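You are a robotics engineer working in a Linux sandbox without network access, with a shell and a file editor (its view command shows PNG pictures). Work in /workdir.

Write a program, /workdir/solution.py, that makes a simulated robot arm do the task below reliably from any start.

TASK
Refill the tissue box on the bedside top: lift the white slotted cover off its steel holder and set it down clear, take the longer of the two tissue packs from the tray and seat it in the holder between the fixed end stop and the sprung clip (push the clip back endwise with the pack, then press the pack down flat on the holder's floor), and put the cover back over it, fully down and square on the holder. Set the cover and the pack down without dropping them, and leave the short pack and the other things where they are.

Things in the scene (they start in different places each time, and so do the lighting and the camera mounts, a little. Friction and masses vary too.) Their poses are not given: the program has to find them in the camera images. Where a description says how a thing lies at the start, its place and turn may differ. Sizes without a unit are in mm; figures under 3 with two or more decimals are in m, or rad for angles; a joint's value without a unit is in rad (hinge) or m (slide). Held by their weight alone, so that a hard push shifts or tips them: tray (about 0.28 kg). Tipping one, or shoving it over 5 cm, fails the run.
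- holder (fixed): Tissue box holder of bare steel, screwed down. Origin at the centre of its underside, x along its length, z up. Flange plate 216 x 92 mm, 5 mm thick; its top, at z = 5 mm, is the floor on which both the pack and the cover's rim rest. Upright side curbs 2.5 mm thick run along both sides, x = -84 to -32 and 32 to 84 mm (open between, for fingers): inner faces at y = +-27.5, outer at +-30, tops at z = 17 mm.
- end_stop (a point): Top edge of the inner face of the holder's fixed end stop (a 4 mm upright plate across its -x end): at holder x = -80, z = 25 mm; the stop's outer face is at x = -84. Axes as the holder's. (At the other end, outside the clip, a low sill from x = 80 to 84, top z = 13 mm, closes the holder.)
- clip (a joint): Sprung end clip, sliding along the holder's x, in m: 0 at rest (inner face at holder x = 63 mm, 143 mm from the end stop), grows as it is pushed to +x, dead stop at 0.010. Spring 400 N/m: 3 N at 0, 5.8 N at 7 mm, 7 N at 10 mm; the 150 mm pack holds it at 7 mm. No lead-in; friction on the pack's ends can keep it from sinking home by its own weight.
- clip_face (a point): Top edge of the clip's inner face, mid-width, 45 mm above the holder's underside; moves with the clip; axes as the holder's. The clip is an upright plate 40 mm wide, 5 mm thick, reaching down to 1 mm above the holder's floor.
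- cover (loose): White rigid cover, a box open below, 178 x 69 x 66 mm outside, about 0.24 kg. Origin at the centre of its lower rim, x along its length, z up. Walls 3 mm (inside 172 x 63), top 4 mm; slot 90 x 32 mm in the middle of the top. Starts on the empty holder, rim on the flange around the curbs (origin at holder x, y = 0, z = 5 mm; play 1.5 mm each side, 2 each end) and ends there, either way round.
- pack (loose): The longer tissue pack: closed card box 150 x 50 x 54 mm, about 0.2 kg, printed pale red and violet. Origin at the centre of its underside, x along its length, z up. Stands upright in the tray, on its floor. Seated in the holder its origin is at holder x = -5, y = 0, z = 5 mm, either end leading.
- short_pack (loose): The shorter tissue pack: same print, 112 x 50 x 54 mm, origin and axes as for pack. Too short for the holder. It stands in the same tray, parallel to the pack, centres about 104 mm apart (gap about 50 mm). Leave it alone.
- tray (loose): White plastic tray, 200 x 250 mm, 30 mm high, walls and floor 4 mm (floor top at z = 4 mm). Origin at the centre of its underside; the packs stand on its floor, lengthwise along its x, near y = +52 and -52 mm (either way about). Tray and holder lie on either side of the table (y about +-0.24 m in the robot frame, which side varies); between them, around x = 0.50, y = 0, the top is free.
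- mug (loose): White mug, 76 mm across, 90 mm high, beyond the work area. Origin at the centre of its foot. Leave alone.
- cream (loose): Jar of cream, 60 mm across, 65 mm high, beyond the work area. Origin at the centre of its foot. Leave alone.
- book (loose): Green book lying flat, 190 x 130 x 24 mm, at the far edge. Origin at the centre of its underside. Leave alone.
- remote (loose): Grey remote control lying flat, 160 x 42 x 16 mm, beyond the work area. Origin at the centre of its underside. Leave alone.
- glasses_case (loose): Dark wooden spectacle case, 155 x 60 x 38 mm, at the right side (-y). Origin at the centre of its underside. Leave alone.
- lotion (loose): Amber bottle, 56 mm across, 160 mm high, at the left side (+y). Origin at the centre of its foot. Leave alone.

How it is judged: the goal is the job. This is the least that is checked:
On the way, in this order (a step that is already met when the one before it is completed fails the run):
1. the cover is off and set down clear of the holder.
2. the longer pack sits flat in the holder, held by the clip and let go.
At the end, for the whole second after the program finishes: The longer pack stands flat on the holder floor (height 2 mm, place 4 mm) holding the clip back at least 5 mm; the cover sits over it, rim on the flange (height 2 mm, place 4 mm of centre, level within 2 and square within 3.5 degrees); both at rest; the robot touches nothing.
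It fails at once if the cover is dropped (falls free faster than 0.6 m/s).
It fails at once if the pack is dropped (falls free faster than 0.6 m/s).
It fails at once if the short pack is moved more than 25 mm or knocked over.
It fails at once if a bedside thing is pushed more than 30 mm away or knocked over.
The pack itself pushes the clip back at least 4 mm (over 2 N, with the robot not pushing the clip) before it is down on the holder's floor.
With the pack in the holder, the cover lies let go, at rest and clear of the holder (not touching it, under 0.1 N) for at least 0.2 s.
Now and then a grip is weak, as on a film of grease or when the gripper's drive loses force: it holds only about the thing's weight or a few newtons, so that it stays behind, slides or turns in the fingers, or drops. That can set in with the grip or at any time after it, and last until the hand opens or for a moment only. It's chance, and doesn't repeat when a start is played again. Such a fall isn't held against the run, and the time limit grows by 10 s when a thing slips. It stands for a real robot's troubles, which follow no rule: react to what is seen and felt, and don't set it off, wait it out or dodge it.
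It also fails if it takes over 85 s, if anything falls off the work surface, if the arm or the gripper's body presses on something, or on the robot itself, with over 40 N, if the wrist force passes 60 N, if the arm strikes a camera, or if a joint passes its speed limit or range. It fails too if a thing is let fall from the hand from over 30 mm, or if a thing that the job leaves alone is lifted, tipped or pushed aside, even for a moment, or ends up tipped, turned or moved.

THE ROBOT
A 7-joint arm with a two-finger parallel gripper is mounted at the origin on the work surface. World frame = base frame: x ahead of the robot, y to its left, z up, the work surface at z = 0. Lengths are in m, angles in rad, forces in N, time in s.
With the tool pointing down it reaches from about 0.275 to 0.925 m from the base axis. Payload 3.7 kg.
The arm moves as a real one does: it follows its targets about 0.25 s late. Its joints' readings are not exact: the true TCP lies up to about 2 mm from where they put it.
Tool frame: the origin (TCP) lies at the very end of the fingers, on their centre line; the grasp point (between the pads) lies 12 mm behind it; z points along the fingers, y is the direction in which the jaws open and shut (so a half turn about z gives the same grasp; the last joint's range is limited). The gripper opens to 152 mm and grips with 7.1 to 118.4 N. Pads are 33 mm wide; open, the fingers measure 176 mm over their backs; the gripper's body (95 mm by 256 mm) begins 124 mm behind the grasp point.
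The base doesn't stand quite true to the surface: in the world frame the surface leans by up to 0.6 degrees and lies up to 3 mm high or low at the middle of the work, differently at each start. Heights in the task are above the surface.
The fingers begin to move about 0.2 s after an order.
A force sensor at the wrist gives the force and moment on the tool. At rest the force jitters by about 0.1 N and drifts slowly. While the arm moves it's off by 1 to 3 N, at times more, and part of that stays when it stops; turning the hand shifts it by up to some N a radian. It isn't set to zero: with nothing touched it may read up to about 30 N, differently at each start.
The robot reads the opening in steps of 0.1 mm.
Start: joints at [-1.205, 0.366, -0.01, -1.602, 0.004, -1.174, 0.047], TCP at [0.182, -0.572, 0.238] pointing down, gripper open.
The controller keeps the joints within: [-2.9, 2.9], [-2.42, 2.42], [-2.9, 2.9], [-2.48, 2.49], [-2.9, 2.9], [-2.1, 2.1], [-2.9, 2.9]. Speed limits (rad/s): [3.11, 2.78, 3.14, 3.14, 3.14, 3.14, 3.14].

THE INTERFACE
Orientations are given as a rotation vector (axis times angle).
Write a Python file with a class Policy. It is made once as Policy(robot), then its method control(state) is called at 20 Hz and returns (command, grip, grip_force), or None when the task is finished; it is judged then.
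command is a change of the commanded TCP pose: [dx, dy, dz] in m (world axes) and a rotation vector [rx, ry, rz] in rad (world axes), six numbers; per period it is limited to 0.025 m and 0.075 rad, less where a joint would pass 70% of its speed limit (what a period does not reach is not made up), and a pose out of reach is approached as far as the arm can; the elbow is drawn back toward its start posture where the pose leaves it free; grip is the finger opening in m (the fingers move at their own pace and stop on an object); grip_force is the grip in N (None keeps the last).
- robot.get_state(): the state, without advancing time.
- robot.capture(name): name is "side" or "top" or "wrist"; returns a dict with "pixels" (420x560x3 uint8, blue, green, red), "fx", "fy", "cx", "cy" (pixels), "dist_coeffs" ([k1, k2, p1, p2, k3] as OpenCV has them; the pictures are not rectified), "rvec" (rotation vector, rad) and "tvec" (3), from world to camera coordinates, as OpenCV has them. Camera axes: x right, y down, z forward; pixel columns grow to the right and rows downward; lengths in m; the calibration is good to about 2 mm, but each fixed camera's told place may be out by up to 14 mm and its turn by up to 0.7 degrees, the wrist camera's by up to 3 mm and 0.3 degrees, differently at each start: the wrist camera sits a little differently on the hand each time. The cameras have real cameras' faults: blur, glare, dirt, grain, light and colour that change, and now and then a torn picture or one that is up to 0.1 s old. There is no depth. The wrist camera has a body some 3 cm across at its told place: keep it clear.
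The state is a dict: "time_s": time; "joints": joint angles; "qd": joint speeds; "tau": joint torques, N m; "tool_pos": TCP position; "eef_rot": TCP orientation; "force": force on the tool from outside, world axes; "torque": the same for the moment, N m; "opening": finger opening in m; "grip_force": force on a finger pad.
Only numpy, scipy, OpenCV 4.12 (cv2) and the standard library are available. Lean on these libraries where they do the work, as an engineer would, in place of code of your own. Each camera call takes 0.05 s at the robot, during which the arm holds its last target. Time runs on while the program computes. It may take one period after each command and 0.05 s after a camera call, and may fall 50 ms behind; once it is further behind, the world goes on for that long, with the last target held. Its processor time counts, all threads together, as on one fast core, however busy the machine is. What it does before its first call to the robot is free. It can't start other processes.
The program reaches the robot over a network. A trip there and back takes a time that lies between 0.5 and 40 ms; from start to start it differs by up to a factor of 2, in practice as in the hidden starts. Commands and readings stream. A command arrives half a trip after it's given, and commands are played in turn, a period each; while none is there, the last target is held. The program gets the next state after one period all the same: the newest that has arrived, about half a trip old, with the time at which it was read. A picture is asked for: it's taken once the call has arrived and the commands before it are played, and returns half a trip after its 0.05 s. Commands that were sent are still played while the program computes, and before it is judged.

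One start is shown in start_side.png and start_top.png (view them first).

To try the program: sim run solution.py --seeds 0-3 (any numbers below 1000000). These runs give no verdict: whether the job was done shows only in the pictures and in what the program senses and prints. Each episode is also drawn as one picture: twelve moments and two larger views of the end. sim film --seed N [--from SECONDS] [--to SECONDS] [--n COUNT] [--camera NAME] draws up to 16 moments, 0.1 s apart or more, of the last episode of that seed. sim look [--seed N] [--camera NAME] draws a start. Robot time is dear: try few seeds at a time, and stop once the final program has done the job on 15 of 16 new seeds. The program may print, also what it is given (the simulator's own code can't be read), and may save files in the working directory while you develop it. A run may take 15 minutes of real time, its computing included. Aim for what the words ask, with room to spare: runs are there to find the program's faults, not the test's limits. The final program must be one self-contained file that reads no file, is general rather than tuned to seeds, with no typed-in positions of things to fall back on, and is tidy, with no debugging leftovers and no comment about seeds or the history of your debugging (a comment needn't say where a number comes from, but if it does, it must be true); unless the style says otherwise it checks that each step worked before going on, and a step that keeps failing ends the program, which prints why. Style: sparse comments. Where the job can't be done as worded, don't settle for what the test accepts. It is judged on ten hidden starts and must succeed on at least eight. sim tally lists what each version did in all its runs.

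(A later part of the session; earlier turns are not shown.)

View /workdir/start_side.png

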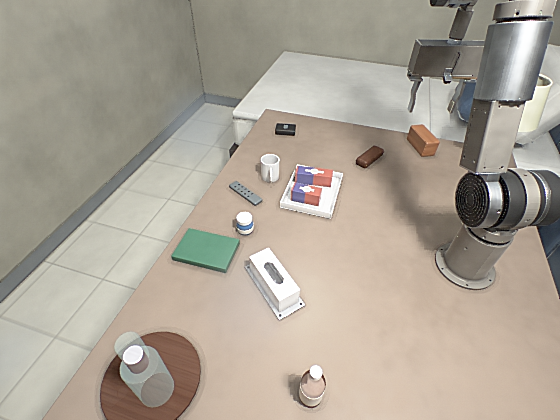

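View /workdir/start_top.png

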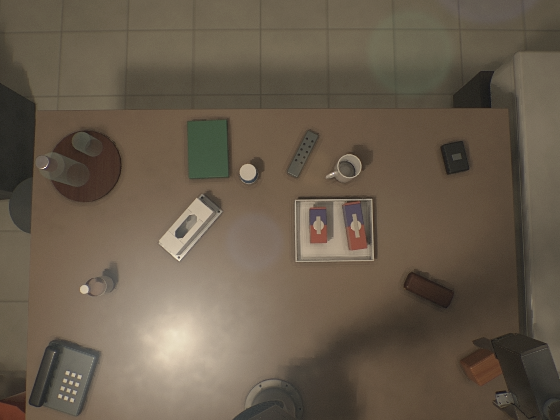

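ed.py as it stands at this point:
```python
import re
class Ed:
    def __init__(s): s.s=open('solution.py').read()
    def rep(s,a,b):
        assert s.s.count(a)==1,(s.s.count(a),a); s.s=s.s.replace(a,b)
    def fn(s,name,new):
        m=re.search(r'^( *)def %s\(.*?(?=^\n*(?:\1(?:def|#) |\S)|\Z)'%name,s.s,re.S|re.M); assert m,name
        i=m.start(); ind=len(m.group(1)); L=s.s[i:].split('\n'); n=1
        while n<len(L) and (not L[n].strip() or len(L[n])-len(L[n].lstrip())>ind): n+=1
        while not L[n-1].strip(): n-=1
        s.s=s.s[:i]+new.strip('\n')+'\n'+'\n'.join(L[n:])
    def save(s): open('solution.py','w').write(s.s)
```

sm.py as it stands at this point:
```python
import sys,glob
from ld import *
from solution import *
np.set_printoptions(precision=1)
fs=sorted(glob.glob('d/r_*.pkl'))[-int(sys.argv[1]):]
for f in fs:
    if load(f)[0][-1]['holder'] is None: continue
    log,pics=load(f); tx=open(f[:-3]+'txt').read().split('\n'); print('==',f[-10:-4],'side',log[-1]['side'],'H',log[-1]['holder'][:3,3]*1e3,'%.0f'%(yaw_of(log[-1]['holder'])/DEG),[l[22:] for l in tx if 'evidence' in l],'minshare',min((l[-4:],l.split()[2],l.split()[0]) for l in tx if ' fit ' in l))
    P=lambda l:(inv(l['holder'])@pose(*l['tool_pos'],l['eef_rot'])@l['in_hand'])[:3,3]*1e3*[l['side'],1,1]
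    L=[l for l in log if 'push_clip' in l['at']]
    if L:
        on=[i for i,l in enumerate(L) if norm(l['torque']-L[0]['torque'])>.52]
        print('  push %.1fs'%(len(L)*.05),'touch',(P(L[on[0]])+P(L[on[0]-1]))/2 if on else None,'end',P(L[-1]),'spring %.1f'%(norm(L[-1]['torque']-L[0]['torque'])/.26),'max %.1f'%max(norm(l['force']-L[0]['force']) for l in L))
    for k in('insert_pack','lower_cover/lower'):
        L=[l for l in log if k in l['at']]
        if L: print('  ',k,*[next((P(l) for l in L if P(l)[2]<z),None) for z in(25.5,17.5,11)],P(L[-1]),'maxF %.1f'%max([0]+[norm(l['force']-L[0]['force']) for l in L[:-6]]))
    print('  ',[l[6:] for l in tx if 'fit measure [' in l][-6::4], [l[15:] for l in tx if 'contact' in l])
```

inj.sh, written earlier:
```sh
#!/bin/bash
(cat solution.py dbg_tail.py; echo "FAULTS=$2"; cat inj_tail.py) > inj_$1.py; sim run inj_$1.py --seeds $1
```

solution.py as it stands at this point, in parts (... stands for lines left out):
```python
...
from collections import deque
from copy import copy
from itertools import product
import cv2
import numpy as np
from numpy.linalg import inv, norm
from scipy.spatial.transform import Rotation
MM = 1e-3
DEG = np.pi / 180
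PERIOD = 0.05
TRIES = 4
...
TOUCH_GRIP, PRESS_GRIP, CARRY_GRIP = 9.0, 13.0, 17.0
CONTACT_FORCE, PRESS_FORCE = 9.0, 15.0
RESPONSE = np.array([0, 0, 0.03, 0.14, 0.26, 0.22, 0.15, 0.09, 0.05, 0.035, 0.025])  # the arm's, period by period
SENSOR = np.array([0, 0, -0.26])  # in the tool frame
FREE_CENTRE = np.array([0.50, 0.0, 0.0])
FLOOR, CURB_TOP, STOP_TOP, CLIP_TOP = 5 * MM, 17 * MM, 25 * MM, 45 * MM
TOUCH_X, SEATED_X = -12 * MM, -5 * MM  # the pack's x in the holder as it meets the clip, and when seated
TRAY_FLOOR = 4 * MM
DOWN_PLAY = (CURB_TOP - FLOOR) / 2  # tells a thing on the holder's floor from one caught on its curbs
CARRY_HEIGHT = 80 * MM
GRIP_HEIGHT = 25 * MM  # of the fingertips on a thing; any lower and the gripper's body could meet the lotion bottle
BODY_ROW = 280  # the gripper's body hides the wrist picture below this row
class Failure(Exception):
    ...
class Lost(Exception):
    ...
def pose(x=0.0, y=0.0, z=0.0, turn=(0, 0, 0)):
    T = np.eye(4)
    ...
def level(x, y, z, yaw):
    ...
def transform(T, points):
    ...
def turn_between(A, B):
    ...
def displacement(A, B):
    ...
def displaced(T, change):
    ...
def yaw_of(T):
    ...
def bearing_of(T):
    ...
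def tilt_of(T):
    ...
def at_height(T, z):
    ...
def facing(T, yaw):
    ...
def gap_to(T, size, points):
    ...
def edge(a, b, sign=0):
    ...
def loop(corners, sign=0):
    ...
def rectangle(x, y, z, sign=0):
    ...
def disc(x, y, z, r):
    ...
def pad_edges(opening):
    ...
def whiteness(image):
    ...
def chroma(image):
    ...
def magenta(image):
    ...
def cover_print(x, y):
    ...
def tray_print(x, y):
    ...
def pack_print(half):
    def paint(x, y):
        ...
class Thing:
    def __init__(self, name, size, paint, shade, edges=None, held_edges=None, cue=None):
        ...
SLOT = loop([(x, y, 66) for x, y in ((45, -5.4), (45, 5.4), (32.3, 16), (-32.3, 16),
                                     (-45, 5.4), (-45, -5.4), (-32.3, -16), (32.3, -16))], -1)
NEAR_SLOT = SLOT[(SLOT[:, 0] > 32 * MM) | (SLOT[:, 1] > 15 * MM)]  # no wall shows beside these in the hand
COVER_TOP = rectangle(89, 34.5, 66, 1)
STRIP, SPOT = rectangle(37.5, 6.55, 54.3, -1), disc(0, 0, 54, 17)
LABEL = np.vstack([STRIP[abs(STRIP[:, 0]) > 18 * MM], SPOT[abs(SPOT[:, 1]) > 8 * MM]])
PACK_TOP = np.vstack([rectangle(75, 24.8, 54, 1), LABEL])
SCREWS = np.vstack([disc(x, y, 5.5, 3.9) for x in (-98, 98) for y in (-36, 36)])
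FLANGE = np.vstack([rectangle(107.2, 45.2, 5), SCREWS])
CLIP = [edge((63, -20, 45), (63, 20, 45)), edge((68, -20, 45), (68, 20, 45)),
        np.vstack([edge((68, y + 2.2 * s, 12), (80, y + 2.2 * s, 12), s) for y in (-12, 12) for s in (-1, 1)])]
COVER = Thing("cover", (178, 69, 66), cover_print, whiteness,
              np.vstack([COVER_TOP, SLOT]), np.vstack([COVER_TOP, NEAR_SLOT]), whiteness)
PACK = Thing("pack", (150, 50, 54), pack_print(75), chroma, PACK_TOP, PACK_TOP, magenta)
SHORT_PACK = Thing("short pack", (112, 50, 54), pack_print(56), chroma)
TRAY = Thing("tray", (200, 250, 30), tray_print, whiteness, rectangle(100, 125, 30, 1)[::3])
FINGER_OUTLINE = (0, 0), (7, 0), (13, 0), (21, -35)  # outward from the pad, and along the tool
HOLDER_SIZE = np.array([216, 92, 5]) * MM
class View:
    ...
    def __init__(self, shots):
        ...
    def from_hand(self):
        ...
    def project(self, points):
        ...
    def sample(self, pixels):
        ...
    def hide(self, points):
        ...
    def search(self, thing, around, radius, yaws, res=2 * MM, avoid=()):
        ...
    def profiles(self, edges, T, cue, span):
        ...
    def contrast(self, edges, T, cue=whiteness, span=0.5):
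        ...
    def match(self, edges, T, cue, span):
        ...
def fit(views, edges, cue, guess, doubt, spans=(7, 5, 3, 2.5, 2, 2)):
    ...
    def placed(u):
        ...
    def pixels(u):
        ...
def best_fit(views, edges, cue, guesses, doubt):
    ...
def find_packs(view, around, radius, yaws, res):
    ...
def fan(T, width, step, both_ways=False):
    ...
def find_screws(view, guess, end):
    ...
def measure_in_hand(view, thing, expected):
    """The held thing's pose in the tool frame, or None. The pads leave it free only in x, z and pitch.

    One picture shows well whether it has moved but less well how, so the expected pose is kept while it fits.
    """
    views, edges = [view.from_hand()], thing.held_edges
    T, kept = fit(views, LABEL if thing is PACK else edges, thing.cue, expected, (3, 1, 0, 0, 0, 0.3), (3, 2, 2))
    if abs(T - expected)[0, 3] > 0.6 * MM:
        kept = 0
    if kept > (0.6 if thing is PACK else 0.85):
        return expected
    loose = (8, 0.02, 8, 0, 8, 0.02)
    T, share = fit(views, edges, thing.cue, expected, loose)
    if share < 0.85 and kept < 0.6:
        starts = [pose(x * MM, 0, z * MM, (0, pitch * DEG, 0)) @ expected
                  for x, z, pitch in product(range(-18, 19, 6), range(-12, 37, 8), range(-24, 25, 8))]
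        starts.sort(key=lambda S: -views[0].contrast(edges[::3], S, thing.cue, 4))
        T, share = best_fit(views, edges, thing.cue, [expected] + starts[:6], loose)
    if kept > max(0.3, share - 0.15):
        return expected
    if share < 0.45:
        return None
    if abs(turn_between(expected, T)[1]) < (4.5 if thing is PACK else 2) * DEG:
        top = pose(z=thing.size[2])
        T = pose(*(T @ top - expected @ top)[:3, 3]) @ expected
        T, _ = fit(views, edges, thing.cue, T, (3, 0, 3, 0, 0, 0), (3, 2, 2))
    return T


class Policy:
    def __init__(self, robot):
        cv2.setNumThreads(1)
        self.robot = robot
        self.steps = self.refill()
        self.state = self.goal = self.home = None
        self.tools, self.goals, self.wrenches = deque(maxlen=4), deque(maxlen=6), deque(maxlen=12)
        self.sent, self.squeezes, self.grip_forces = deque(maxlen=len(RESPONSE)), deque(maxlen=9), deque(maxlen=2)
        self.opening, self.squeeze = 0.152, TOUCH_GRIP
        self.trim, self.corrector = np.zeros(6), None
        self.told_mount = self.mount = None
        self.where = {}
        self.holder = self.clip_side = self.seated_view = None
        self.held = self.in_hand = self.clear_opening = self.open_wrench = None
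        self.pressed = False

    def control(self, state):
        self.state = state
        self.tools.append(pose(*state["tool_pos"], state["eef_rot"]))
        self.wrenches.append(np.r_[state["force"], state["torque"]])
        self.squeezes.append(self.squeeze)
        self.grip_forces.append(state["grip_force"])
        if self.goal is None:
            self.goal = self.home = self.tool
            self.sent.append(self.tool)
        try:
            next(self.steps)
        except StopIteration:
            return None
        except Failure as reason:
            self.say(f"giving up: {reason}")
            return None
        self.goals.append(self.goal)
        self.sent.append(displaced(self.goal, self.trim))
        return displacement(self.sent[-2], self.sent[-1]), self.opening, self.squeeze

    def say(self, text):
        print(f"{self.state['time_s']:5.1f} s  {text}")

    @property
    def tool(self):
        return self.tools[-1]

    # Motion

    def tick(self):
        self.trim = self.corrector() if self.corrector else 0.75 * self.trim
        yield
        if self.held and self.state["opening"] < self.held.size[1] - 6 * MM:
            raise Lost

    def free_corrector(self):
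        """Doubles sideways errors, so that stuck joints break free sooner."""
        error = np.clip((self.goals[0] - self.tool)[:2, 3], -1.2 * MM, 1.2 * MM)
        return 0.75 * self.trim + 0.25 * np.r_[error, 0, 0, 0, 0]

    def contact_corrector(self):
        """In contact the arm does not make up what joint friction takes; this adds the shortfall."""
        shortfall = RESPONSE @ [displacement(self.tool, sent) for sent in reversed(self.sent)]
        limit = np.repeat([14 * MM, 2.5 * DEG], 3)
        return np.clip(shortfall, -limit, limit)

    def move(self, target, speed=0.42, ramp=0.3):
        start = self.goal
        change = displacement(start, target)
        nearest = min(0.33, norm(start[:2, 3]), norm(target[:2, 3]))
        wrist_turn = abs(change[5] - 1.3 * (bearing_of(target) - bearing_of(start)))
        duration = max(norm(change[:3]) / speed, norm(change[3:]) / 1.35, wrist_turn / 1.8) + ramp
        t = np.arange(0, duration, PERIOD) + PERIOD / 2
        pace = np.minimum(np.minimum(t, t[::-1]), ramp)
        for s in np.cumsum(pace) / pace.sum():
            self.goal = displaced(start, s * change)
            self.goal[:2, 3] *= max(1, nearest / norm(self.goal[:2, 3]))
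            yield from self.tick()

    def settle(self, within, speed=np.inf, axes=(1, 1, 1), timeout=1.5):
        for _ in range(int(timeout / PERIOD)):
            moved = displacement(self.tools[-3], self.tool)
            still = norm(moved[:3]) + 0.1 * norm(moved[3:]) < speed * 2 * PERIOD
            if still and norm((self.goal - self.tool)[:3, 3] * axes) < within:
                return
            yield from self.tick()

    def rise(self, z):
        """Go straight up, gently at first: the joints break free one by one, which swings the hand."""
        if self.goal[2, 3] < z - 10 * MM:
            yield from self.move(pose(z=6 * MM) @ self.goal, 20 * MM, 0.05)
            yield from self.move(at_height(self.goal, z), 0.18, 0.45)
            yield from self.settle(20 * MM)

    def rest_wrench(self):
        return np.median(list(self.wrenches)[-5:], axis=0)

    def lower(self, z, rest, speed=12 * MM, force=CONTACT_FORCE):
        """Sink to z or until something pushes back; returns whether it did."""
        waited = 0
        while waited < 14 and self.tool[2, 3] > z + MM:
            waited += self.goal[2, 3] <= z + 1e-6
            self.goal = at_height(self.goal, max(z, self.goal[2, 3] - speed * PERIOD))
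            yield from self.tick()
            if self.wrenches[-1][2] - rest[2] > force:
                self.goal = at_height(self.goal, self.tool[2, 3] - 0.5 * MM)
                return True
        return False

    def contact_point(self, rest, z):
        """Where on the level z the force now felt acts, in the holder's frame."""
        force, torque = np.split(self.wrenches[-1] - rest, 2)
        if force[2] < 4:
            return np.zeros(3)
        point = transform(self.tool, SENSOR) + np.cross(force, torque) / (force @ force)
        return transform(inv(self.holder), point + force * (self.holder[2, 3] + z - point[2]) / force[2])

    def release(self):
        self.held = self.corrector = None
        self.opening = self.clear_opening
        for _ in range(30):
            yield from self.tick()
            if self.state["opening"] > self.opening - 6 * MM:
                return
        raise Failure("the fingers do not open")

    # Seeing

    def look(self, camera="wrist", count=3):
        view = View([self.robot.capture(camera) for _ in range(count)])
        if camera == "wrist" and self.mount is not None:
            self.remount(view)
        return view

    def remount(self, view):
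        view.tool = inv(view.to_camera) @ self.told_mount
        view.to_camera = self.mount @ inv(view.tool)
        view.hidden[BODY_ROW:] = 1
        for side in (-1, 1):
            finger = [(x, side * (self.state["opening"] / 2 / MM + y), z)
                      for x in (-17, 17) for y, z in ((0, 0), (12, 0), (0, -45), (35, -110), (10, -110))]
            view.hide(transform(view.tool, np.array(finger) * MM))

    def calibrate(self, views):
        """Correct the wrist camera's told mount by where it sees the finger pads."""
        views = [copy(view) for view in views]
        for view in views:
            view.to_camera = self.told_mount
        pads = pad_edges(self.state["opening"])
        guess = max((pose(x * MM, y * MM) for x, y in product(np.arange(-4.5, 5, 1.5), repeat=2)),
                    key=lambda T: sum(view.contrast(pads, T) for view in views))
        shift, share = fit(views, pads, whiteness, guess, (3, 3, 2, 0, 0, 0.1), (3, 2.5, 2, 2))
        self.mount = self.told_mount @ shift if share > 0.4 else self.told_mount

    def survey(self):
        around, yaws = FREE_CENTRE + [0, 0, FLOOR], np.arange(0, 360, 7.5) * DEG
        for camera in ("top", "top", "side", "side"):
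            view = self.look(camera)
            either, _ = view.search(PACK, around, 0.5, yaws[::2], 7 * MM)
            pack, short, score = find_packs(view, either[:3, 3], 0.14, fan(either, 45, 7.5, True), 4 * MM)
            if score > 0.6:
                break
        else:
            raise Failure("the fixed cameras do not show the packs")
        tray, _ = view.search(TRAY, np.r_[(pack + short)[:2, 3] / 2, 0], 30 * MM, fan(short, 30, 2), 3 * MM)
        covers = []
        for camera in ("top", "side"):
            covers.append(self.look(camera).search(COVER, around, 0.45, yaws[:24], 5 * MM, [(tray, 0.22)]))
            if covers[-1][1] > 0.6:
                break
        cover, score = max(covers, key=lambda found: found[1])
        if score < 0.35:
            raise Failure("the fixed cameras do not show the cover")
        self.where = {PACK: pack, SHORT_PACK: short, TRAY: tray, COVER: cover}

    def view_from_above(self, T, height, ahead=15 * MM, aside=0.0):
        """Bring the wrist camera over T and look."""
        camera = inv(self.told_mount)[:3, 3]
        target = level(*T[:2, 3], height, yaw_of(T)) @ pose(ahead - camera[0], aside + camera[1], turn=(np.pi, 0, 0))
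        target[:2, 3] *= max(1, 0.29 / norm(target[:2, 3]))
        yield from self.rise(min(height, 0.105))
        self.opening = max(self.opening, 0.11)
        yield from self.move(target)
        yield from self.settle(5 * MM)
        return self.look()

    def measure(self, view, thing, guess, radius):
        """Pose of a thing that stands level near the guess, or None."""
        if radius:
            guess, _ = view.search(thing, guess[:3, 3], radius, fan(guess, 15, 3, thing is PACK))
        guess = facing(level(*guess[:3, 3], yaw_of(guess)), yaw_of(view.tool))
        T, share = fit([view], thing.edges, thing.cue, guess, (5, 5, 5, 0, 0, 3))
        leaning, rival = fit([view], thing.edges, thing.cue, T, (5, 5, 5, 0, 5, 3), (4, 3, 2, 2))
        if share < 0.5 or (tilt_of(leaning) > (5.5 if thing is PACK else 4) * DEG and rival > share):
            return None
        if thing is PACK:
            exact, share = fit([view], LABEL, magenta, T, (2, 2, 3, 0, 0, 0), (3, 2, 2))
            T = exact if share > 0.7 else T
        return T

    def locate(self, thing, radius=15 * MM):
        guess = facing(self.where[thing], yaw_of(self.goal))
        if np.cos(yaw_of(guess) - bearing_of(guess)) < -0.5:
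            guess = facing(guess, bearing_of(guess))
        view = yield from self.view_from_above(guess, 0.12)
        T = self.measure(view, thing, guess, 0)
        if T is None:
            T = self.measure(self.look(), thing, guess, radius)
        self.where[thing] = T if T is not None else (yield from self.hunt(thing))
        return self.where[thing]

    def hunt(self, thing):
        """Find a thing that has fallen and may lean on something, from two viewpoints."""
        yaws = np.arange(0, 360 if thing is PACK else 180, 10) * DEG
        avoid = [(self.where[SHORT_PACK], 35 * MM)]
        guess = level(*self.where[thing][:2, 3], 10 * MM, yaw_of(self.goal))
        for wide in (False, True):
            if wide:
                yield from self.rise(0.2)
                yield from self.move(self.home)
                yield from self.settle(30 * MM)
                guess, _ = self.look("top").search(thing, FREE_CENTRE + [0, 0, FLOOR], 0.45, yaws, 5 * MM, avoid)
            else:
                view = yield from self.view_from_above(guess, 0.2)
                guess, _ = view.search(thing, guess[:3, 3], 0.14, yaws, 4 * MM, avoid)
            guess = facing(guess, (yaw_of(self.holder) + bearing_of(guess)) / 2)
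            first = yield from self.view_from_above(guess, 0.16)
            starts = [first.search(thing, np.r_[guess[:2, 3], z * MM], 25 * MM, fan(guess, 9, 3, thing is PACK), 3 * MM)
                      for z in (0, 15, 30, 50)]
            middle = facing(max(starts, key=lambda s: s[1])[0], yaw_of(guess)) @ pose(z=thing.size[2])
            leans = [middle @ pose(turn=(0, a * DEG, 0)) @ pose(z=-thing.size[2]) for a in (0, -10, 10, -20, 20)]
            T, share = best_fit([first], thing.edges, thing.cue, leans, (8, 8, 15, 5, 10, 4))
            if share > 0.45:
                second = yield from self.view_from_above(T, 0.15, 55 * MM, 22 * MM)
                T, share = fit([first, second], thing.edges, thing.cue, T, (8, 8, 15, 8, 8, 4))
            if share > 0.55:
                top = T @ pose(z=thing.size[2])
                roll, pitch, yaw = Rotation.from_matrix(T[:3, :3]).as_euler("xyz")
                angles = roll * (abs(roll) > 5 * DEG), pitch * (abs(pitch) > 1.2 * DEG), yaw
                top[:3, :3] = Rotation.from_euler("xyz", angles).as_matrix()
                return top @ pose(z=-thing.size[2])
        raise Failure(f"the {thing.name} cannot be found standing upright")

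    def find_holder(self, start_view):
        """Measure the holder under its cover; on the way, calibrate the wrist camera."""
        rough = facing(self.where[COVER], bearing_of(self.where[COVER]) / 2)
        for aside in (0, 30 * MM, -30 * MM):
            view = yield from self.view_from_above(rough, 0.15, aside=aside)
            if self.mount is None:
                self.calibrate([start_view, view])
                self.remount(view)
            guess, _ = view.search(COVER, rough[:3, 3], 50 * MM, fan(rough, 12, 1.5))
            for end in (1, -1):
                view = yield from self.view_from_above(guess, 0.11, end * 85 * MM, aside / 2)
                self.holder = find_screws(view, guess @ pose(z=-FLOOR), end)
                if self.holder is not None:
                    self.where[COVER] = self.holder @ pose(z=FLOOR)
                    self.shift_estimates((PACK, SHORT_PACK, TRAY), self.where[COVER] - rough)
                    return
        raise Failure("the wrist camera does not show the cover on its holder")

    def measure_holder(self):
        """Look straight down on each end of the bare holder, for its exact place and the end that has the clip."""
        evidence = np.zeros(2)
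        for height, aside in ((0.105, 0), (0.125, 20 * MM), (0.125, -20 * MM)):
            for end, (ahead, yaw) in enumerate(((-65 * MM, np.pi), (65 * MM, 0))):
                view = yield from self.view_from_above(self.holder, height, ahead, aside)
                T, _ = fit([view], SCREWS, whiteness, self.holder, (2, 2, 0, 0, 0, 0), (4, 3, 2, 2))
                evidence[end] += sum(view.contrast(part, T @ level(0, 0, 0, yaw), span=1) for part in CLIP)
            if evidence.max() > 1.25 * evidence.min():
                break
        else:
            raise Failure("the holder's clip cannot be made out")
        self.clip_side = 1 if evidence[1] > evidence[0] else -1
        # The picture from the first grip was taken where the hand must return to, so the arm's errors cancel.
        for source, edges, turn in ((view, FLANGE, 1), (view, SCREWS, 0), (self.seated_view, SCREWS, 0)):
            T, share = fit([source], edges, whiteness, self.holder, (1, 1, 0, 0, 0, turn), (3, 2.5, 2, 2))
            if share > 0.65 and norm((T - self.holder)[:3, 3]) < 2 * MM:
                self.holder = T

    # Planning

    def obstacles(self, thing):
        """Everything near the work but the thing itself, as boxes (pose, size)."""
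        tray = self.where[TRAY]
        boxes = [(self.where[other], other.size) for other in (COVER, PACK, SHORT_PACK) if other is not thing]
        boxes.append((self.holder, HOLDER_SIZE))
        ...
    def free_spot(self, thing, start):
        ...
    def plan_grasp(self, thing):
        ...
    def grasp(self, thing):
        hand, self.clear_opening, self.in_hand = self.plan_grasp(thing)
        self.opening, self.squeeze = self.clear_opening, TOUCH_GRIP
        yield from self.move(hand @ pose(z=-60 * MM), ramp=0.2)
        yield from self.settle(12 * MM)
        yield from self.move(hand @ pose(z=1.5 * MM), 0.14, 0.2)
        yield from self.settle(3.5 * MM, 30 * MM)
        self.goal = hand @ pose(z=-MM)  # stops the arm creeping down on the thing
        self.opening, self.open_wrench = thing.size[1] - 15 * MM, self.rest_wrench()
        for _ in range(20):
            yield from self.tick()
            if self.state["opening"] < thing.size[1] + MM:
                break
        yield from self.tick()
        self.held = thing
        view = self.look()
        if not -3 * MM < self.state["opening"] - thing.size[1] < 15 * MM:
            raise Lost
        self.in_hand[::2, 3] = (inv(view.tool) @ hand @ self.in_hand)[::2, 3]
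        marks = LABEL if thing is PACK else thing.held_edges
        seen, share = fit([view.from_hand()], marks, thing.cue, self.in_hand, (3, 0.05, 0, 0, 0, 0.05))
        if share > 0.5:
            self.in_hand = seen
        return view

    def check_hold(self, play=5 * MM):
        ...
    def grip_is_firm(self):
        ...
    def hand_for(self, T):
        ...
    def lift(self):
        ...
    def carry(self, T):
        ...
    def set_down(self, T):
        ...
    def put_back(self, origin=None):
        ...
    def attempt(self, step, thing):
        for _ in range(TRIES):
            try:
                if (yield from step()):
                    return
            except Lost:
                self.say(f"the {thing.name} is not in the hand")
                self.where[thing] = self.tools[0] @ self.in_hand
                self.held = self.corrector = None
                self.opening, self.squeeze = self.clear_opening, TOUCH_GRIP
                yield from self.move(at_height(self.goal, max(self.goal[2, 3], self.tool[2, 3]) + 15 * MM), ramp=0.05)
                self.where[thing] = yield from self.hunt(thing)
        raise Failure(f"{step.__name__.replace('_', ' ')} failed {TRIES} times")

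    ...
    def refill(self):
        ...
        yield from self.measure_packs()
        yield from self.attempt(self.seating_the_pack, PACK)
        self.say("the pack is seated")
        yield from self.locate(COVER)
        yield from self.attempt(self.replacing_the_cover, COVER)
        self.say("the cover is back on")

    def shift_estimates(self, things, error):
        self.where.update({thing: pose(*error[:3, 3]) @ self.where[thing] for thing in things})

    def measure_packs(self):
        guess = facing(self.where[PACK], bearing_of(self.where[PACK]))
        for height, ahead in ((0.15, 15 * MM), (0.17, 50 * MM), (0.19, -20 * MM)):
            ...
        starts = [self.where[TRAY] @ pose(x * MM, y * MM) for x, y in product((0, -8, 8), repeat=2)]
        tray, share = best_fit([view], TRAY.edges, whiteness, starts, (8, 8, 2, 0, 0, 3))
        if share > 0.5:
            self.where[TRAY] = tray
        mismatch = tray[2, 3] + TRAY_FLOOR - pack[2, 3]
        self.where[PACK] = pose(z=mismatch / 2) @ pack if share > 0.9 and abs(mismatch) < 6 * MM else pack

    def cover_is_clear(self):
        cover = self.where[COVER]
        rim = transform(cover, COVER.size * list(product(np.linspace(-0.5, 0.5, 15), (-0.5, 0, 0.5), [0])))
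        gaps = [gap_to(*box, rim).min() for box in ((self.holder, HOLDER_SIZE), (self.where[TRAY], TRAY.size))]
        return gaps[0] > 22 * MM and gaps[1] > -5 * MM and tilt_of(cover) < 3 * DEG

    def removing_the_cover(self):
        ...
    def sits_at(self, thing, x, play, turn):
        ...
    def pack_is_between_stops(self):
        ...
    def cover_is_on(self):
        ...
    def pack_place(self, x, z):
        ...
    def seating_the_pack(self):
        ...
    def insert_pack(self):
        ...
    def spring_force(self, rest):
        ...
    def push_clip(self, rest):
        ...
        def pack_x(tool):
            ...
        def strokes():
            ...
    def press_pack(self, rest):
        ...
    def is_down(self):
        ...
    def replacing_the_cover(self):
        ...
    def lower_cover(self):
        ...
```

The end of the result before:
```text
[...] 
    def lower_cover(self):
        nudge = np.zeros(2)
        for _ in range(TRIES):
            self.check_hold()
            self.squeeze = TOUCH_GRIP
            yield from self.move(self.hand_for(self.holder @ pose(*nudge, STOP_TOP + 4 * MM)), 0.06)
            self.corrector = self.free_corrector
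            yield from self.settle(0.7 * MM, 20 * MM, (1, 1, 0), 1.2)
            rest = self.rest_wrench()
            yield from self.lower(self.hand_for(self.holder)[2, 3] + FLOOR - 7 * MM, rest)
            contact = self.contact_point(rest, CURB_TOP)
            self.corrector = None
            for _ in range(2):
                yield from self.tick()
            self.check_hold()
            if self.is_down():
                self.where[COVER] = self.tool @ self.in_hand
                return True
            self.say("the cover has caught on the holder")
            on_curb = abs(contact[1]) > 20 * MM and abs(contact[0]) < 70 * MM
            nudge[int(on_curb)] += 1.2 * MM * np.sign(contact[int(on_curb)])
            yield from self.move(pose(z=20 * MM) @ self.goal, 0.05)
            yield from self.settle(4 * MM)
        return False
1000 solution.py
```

```bash
cd /workdir; python3 - <<'E'
from ed import *
e=Ed()
e.rep('''        yield from self.settle(12 * MM)
        yield from self.move(hand @ pose(z=1.5 * MM), 0.14, 0.2)
''','''        roomy = self.opening - thing.size[1] > 20 * MM and tilt_of(self.where[thing]) < 5 * DEG
        yield from self.settle(12 * MM if roomy else 3 * MM)
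        yield from self.move(hand @ pose(z=1.5 * MM), 0.14 if roomy else 0.05, 0.2)
''')
e.rep('''        if not -3 * MM < self.state["opening"] - thing.size[1] < 15 * MM:
''','''        may_lean = thing is COVER or tilt_of(self.where[thing]) > 2.5 * DEG
        if not -2 * MM < self.state["opening"] - thing.size[1] < (15 if may_lean else 2.5) * MM:
''')
e.rep('is not in the hand")','is not properly in the hand")')
e.rep("def locate(self, thing, radius=15 * MM):","def locate(self, thing):")
e.rep("thing, guess, radius)\n        self.where","thing, guess, 15 * MM)\n        self.where")
e.rep("(yield from self.hunt(thing))\n        return self.where[thing]\n","(yield from self.hunt(thing))\n")
# keep the seeing methods together
i=e.s.index("    def shift_estimates"); j=e.s.index("    def cover_is_clear"); blk=e.s[i:j]; e.s=e.s[:i]+e.s[j:]
e.rep("    # Planning\n",blk+"    # Planning\n")
e.save()
E
cat > off_tail.py <<'E'

_Q=Policy
class Policy(_Q):
    done=False
    def lower_cover(s):
        if not s.done: s.done=True; s.holder=s.holder@pose(*OFF)
        return (yield from super().lower_cover())
E
(cat solution.py dbg_tail.py; echo "OFF=(0,.0026)"; cat off_tail.py) > off1.py; (cat solution.py dbg_tail.py; echo "OFF=(.003,0)"; cat off_tail.py) > off2.py
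./inj.sh 120 "[]" > o8 & sim run off1.py --seeds 109 > o9 & sim run off2.py --seeds 110 > o10; wait; cat o8 o9 o10; python3 sm.py 3; sed -n '1,/^class Policy/p' solution.py | head -175
```

```text
seed 120: ran (48.77 s, 0.72 s of it while the program computed)
  peaks (forces smoothed over 0.04 s; joint_speed as a share of its limit): {'wrist_N': 25.62, 'joint_speed': 0.35}
  printed:
    d/r_1799220536722910
     13.9 s  the cover is off
     34.7 s  the pack is seated
     47.4 s  the cover is back on
seed 120 drawn, picture: /workdir/pics/film_27_120.png
1 run
seed 109: ran (53.59 s, 0.34 s of it while the program computed)
  peaks (forces smoothed over 0.04 s; joint_speed as a share of its limit): {'wrist_N': 27.9, 'joint_speed': 0.45}
  printed:
    d/r_1799220536791907
     13.7 s  the cover is off
     35.5 s  the pack is seated
     45.5 s  the cover has caught on the holder
     52.3 s  the cover is back on
seed 109 drawn, picture: /workdir/pics/film_25_109.png
1 run
seed 110: ran (48.91 s, 0.55 s of it while the program computed)
  peaks (forces smoothed over 0.04 s; joint_speed as a share of its limit): {'wrist_N': 30.88, 'joint_speed': 0.38}
  printed:
    d/r_1799220536721481
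     13.9 s  the cover is off
     34.6 s  the pack is seated
     47.6 s  the cover is back on
seed 110 drawn, picture: /workdir/pics/film_26_110.png
1 run
== 721481 side -1 H [ 514.3 -112.5   -1.2] -90 ['[17.26 10.28]'] minshare ('0.18', '<genexpr>', '18.7')
  push 2.7s touch [-11.2   0.1  36.5] end [-2.5  0.6 29.2] spring 6.9 max 6.8
   insert_pack [-2.5  0.8 25.2] [-2.5 -0.1 17. ] [-2.5  0.  10.6] [-2.6 -0.3  3.7] maxF 5.6
   lower_cover/lower [-0.7 -0.2 25.1] [ 0.3  0.1 17.3] [-0.1 -0.1 10.7] [ 0.4 -0.   4.7] maxF 3.8
   ['  fit measure [575.92 396.81   4.36   0.     0.     7.04] 1.00', '  fit measure [ 370.1  -121.12   -2.33    0.      0.    -90.37] 1.00'] [' [12.96 11.2  17.  ]']
== 722910 side 1 H [ 459.4 -295.8   -1.5] 48 ['[ 4.16 20.67]'] minshare ('0.20', '<genexpr>', '18.7')
  push 2.4s touch [-9.6 -0.3 35.5] end [-2.   0.1 29. ] spring 6.4 max 6.1
   insert_pack [-0.4  0.1 25.2] [-1.3 -0.3 17.1] [-1.5 -0.  10.6] [-1.5 -0.   9.2] maxF 7.1
   lower_cover/lower [ 0.1 -0.  25. ] [ 0.2 -0.1 17.2] [-0.2 -0.2 10.6] [-0.1 -0.2  4.6] maxF 0.8
   ['  fit measure [500.03 143.31   5.04   0.     0.    40.28] 1.00', '  fit measure [ 469.98 -110.1    -3.13    0.      0.     48.52] 1.00'] [' [-2.91 12.75 17.  ]']
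== 791907 side -1 H [ 427.  -308.7    4.9] -109 ['[19.03  5.87]'] minshare ('0.41', '<genexpr>', '18.5')
  push 2.3s touch [-11.2   0.3  36.5] end [-3.2 -0.1 29.3] spring 6.9 max 7.0
   insert_pack [-2.5  0.6 25.3] [-2.4 -0.2 17. ] [-2.5  0.  10.6] [-2.5 -0.2  3.5] maxF 6.4
   lower_cover/lower [-0.5 -0.1 25.1] [-0.2  0.1 17.3] [-0.6 -1.2 10.8] [-0.3 -1.3  2.4] maxF 14.5
   ['  fit measure [408.61 272.6    2.69   0.     0.    -6.61] 1.00', '  fit measure [529.98 -90.82   2.23   0.     0.   -94.18] 0.99'] [' [ -5.18 -38.78  17.  ]', ' [ 3.97 21.63 17.  ]']
"""Refill the tissue box: cover off, long pack into the sprung holder, cover back on."""
from collections import deque
from copy import copy
from itertools import product

import cv2
import numpy as np
from numpy.linalg import inv, norm
from scipy.spatial.transform import Rotation

MM = 1e-3
DEG = np.pi / 180
PERIOD = 0.05
TRIES = 4

# The arm is all but rigid. A light grip lets a thing slide in the pads, which caps contact forces.
TOUCH_GRIP, PRESS_GRIP, CARRY_GRIP = 9.0, 13.0, 17.0
CONTACT_FORCE, PRESS_FORCE = 9.0, 15.0
RESPONSE = np.array([0, 0, 0.03, 0.14, 0.26, 0.22, 0.15, 0.09, 0.05, 0.035, 0.025])  # the arm's, period by period
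SENSOR = np.array([0, 0, -0.26])  # in the tool frame

FREE_CENTRE = np.array([0.50, 0.0, 0.0])
FLOOR, CURB_TOP, STOP_TOP, CLIP_TOP = 5 * MM, 17 * MM, 25 * MM, 45 * MM
TOUCH_X, SEATED_X = -12 * MM, -5 * MM  # the pack's x in the holder as it meets the clip, and when seated
TRAY_FLOOR = 4 * MM
DOWN_PLAY = (CURB_TOP - FLOOR) / 2  # tells a thing on the holder's floor from one caught on its curbs
CARRY_HEIGHT = 80 * MM
GRIP_HEIGHT = 25 * MM  # of the fingertips on a thing; any lower and the gripper's body could meet the lotion bottle
BODY_ROW = 280  # the gripper's body hides the wrist picture below this row


class Failure(Exception):
    pass


class Lost(Exception):
    pass


def pose(x=0.0, y=0.0, z=0.0, turn=(0, 0, 0)):
    T = np.eye(4)
    T[:3, :3] = cv2.Rodrigues(np.array(turn, float))[0]
    T[:3, 3] = x, y, z
    return T


def level(x, y, z, yaw):
    return pose(x, y, z, (0, 0, yaw))


def transform(T, points):
    return points @ T[:3, :3].T + T[:3, 3]


def turn_between(A, B):
    return Rotation.from_matrix(B[:3, :3] @ A[:3, :3].T).as_rotvec()


def displacement(A, B):
    return np.r_[(B - A)[:3, 3], turn_between(A, B)]


def displaced(T, change):
    return pose(*T[:3, 3] + change[:3], change[3:]) @ pose(*-T[:3, 3]) @ T


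def yaw_of(T):
    return np.arctan2(T[1, 0], T[0, 0])


def bearing_of(T):
    return np.arctan2(T[1, 3], T[0, 3])


def tilt_of(T):
    return np.arccos(min(1.0, abs(T[2, 2])))


def at_height(T, z):
    return pose(z=z - T[2, 3]) @ T


def facing(T, yaw):
    """The pose of a thing that is alike both ways round, with its x nearest to yaw."""
    return T if np.cos(yaw_of(T) - yaw) >= 0 else T @ level(0, 0, 0, np.pi)


def gap_to(T, size, points):
    """Distance in plan from points to a rectangle, negative inside it."""
    beyond = abs(transform(inv(T), points)[..., :2]) - np.array(size[:2]) / 2
    return norm(np.maximum(beyond, 0), axis=-1) + np.minimum(beyond.max(-1), 0)


# An edge model has rows (point, direction, sign). Sign +1: the thing's cue is
# stronger to the left of the edge, -1: to the right, 0: unknown. Sizes in mm.
def edge(a, b, sign=0):
    a, b = np.array(a, float), np.array(b, float)
    length = norm(b - a)
    along = (b - a) / length
    return np.array([[*(a + s * along) * MM, *along, sign] for s in np.linspace(2, length - 2, int(length / 2.5))])


def loop(corners, sign=0):
    return np.vstack([edge(a, b, sign) for a, b in zip(corners, corners[1:] + corners[:1])])


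def rectangle(x, y, z, sign=0):
    return loop([(x, -y, z), (x, y, z), (-x, y, z), (-x, -y, z)], sign)


def disc(x, y, z, r):
    return np.array([[(x + r * np.cos(a)) * MM, (y + r * np.sin(a)) * MM, z * MM, -np.sin(a), np.cos(a), 0, -1]
                     for a in np.arange(0, 360, 8) * DEG])


def pad_edges(opening):
    parts = []
    for y in opening / MM * np.array([-0.5, 0.5]):
        back = y + 2.7 * np.sign(y)
        parts += [loop([(15.4, y, 0), (-15.4, y, 0), (-15.4, y, -44), (15.4, y, -44)]),
                  edge((15.4, back, -44), (-15.4, back, -44))]
    return np.vstack(parts)


def whiteness(image):
    return np.minimum(image[..., 0], image[..., 1])


def chroma(image):
    log = np.log(image + 8)
    return log[..., ::2] - log[..., 1:2]


def magenta(image):
    return chroma(image).sum(-1)


def cover_print(x, y):
    x, y = abs(x), abs(y)
    slot = (x < 45) & (y < 16) & (x + y < 49)
    return np.where(slot, 0.0, np.where((x < 89) & (y < 34.5), 1.0, 0.3))


def tray_print(x, y):
    x, y = abs(x), abs(y)
    packs = (x < 66) & (abs(y - 52) < 27)
    return np.select([packs, (x < 94) & (y < 119), (x < 100) & (y < 125)], [0.3, 0.8, 1.0], 0.3)


def pack_print(half):
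    def paint(x, y):
        label = (np.hypot(x, y) < 16) | ((abs(x) < half / 2) & (abs(y) < 6.5))
        inked = (abs(x) < half) & (abs(y) < 25) & ~label
        violet = (x > 0) & (x < 0.92 * half)
        return inked[..., None] * np.where(violet[..., None], [0.75, 0.15], [-0.1, 0.85])
    return paint


class Thing:
    def __init__(self, name, size, paint, shade, edges=None, held_edges=None, cue=None):
        self.name, self.size, self.paint, self.shade = name, np.array(size) * MM, paint, shade
        self.edges, self.held_edges, self.cue = edges, held_edges, cue
        self.corners = self.size * list(product((-0.5, 0.5), (-0.5, 0.5), (0, 1)))


SLOT = loop([(x, y, 66) for x, y in ((45, -5.4), (45, 5.4), (32.3, 16), (-32.3, 16),
                                     (-45, 5.4), (-45, -5.4), (-32.3, -16), (32.3, -16))], -1)
NEAR_SLOT = SLOT[(SLOT[:, 0] > 32 * MM) | (SLOT[:, 1] > 15 * MM)]  # no wall shows beside these in the hand
COVER_TOP = rectangle(89, 34.5, 66, 1)
STRIP, SPOT = rectangle(37.5, 6.55, 54.3, -1), disc(0, 0, 54, 17)
LABEL = np.vstack([STRIP[abs(STRIP[:, 0]) > 18 * MM], SPOT[abs(SPOT[:, 1]) > 8 * MM]])
PACK_TOP = np.vstack([rectangle(75, 24.8, 54, 1), LABEL])
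SCREWS = np.vstack([disc(x, y, 5.5, 3.9) for x in (-98, 98) for y in (-36, 36)])
FLANGE = np.vstack([rectangle(107.2, 45.2, 5), SCREWS])
CLIP = [edge((63, -20, 45), (63, 20, 45)), edge((68, -20, 45), (68, 20, 45)),
```

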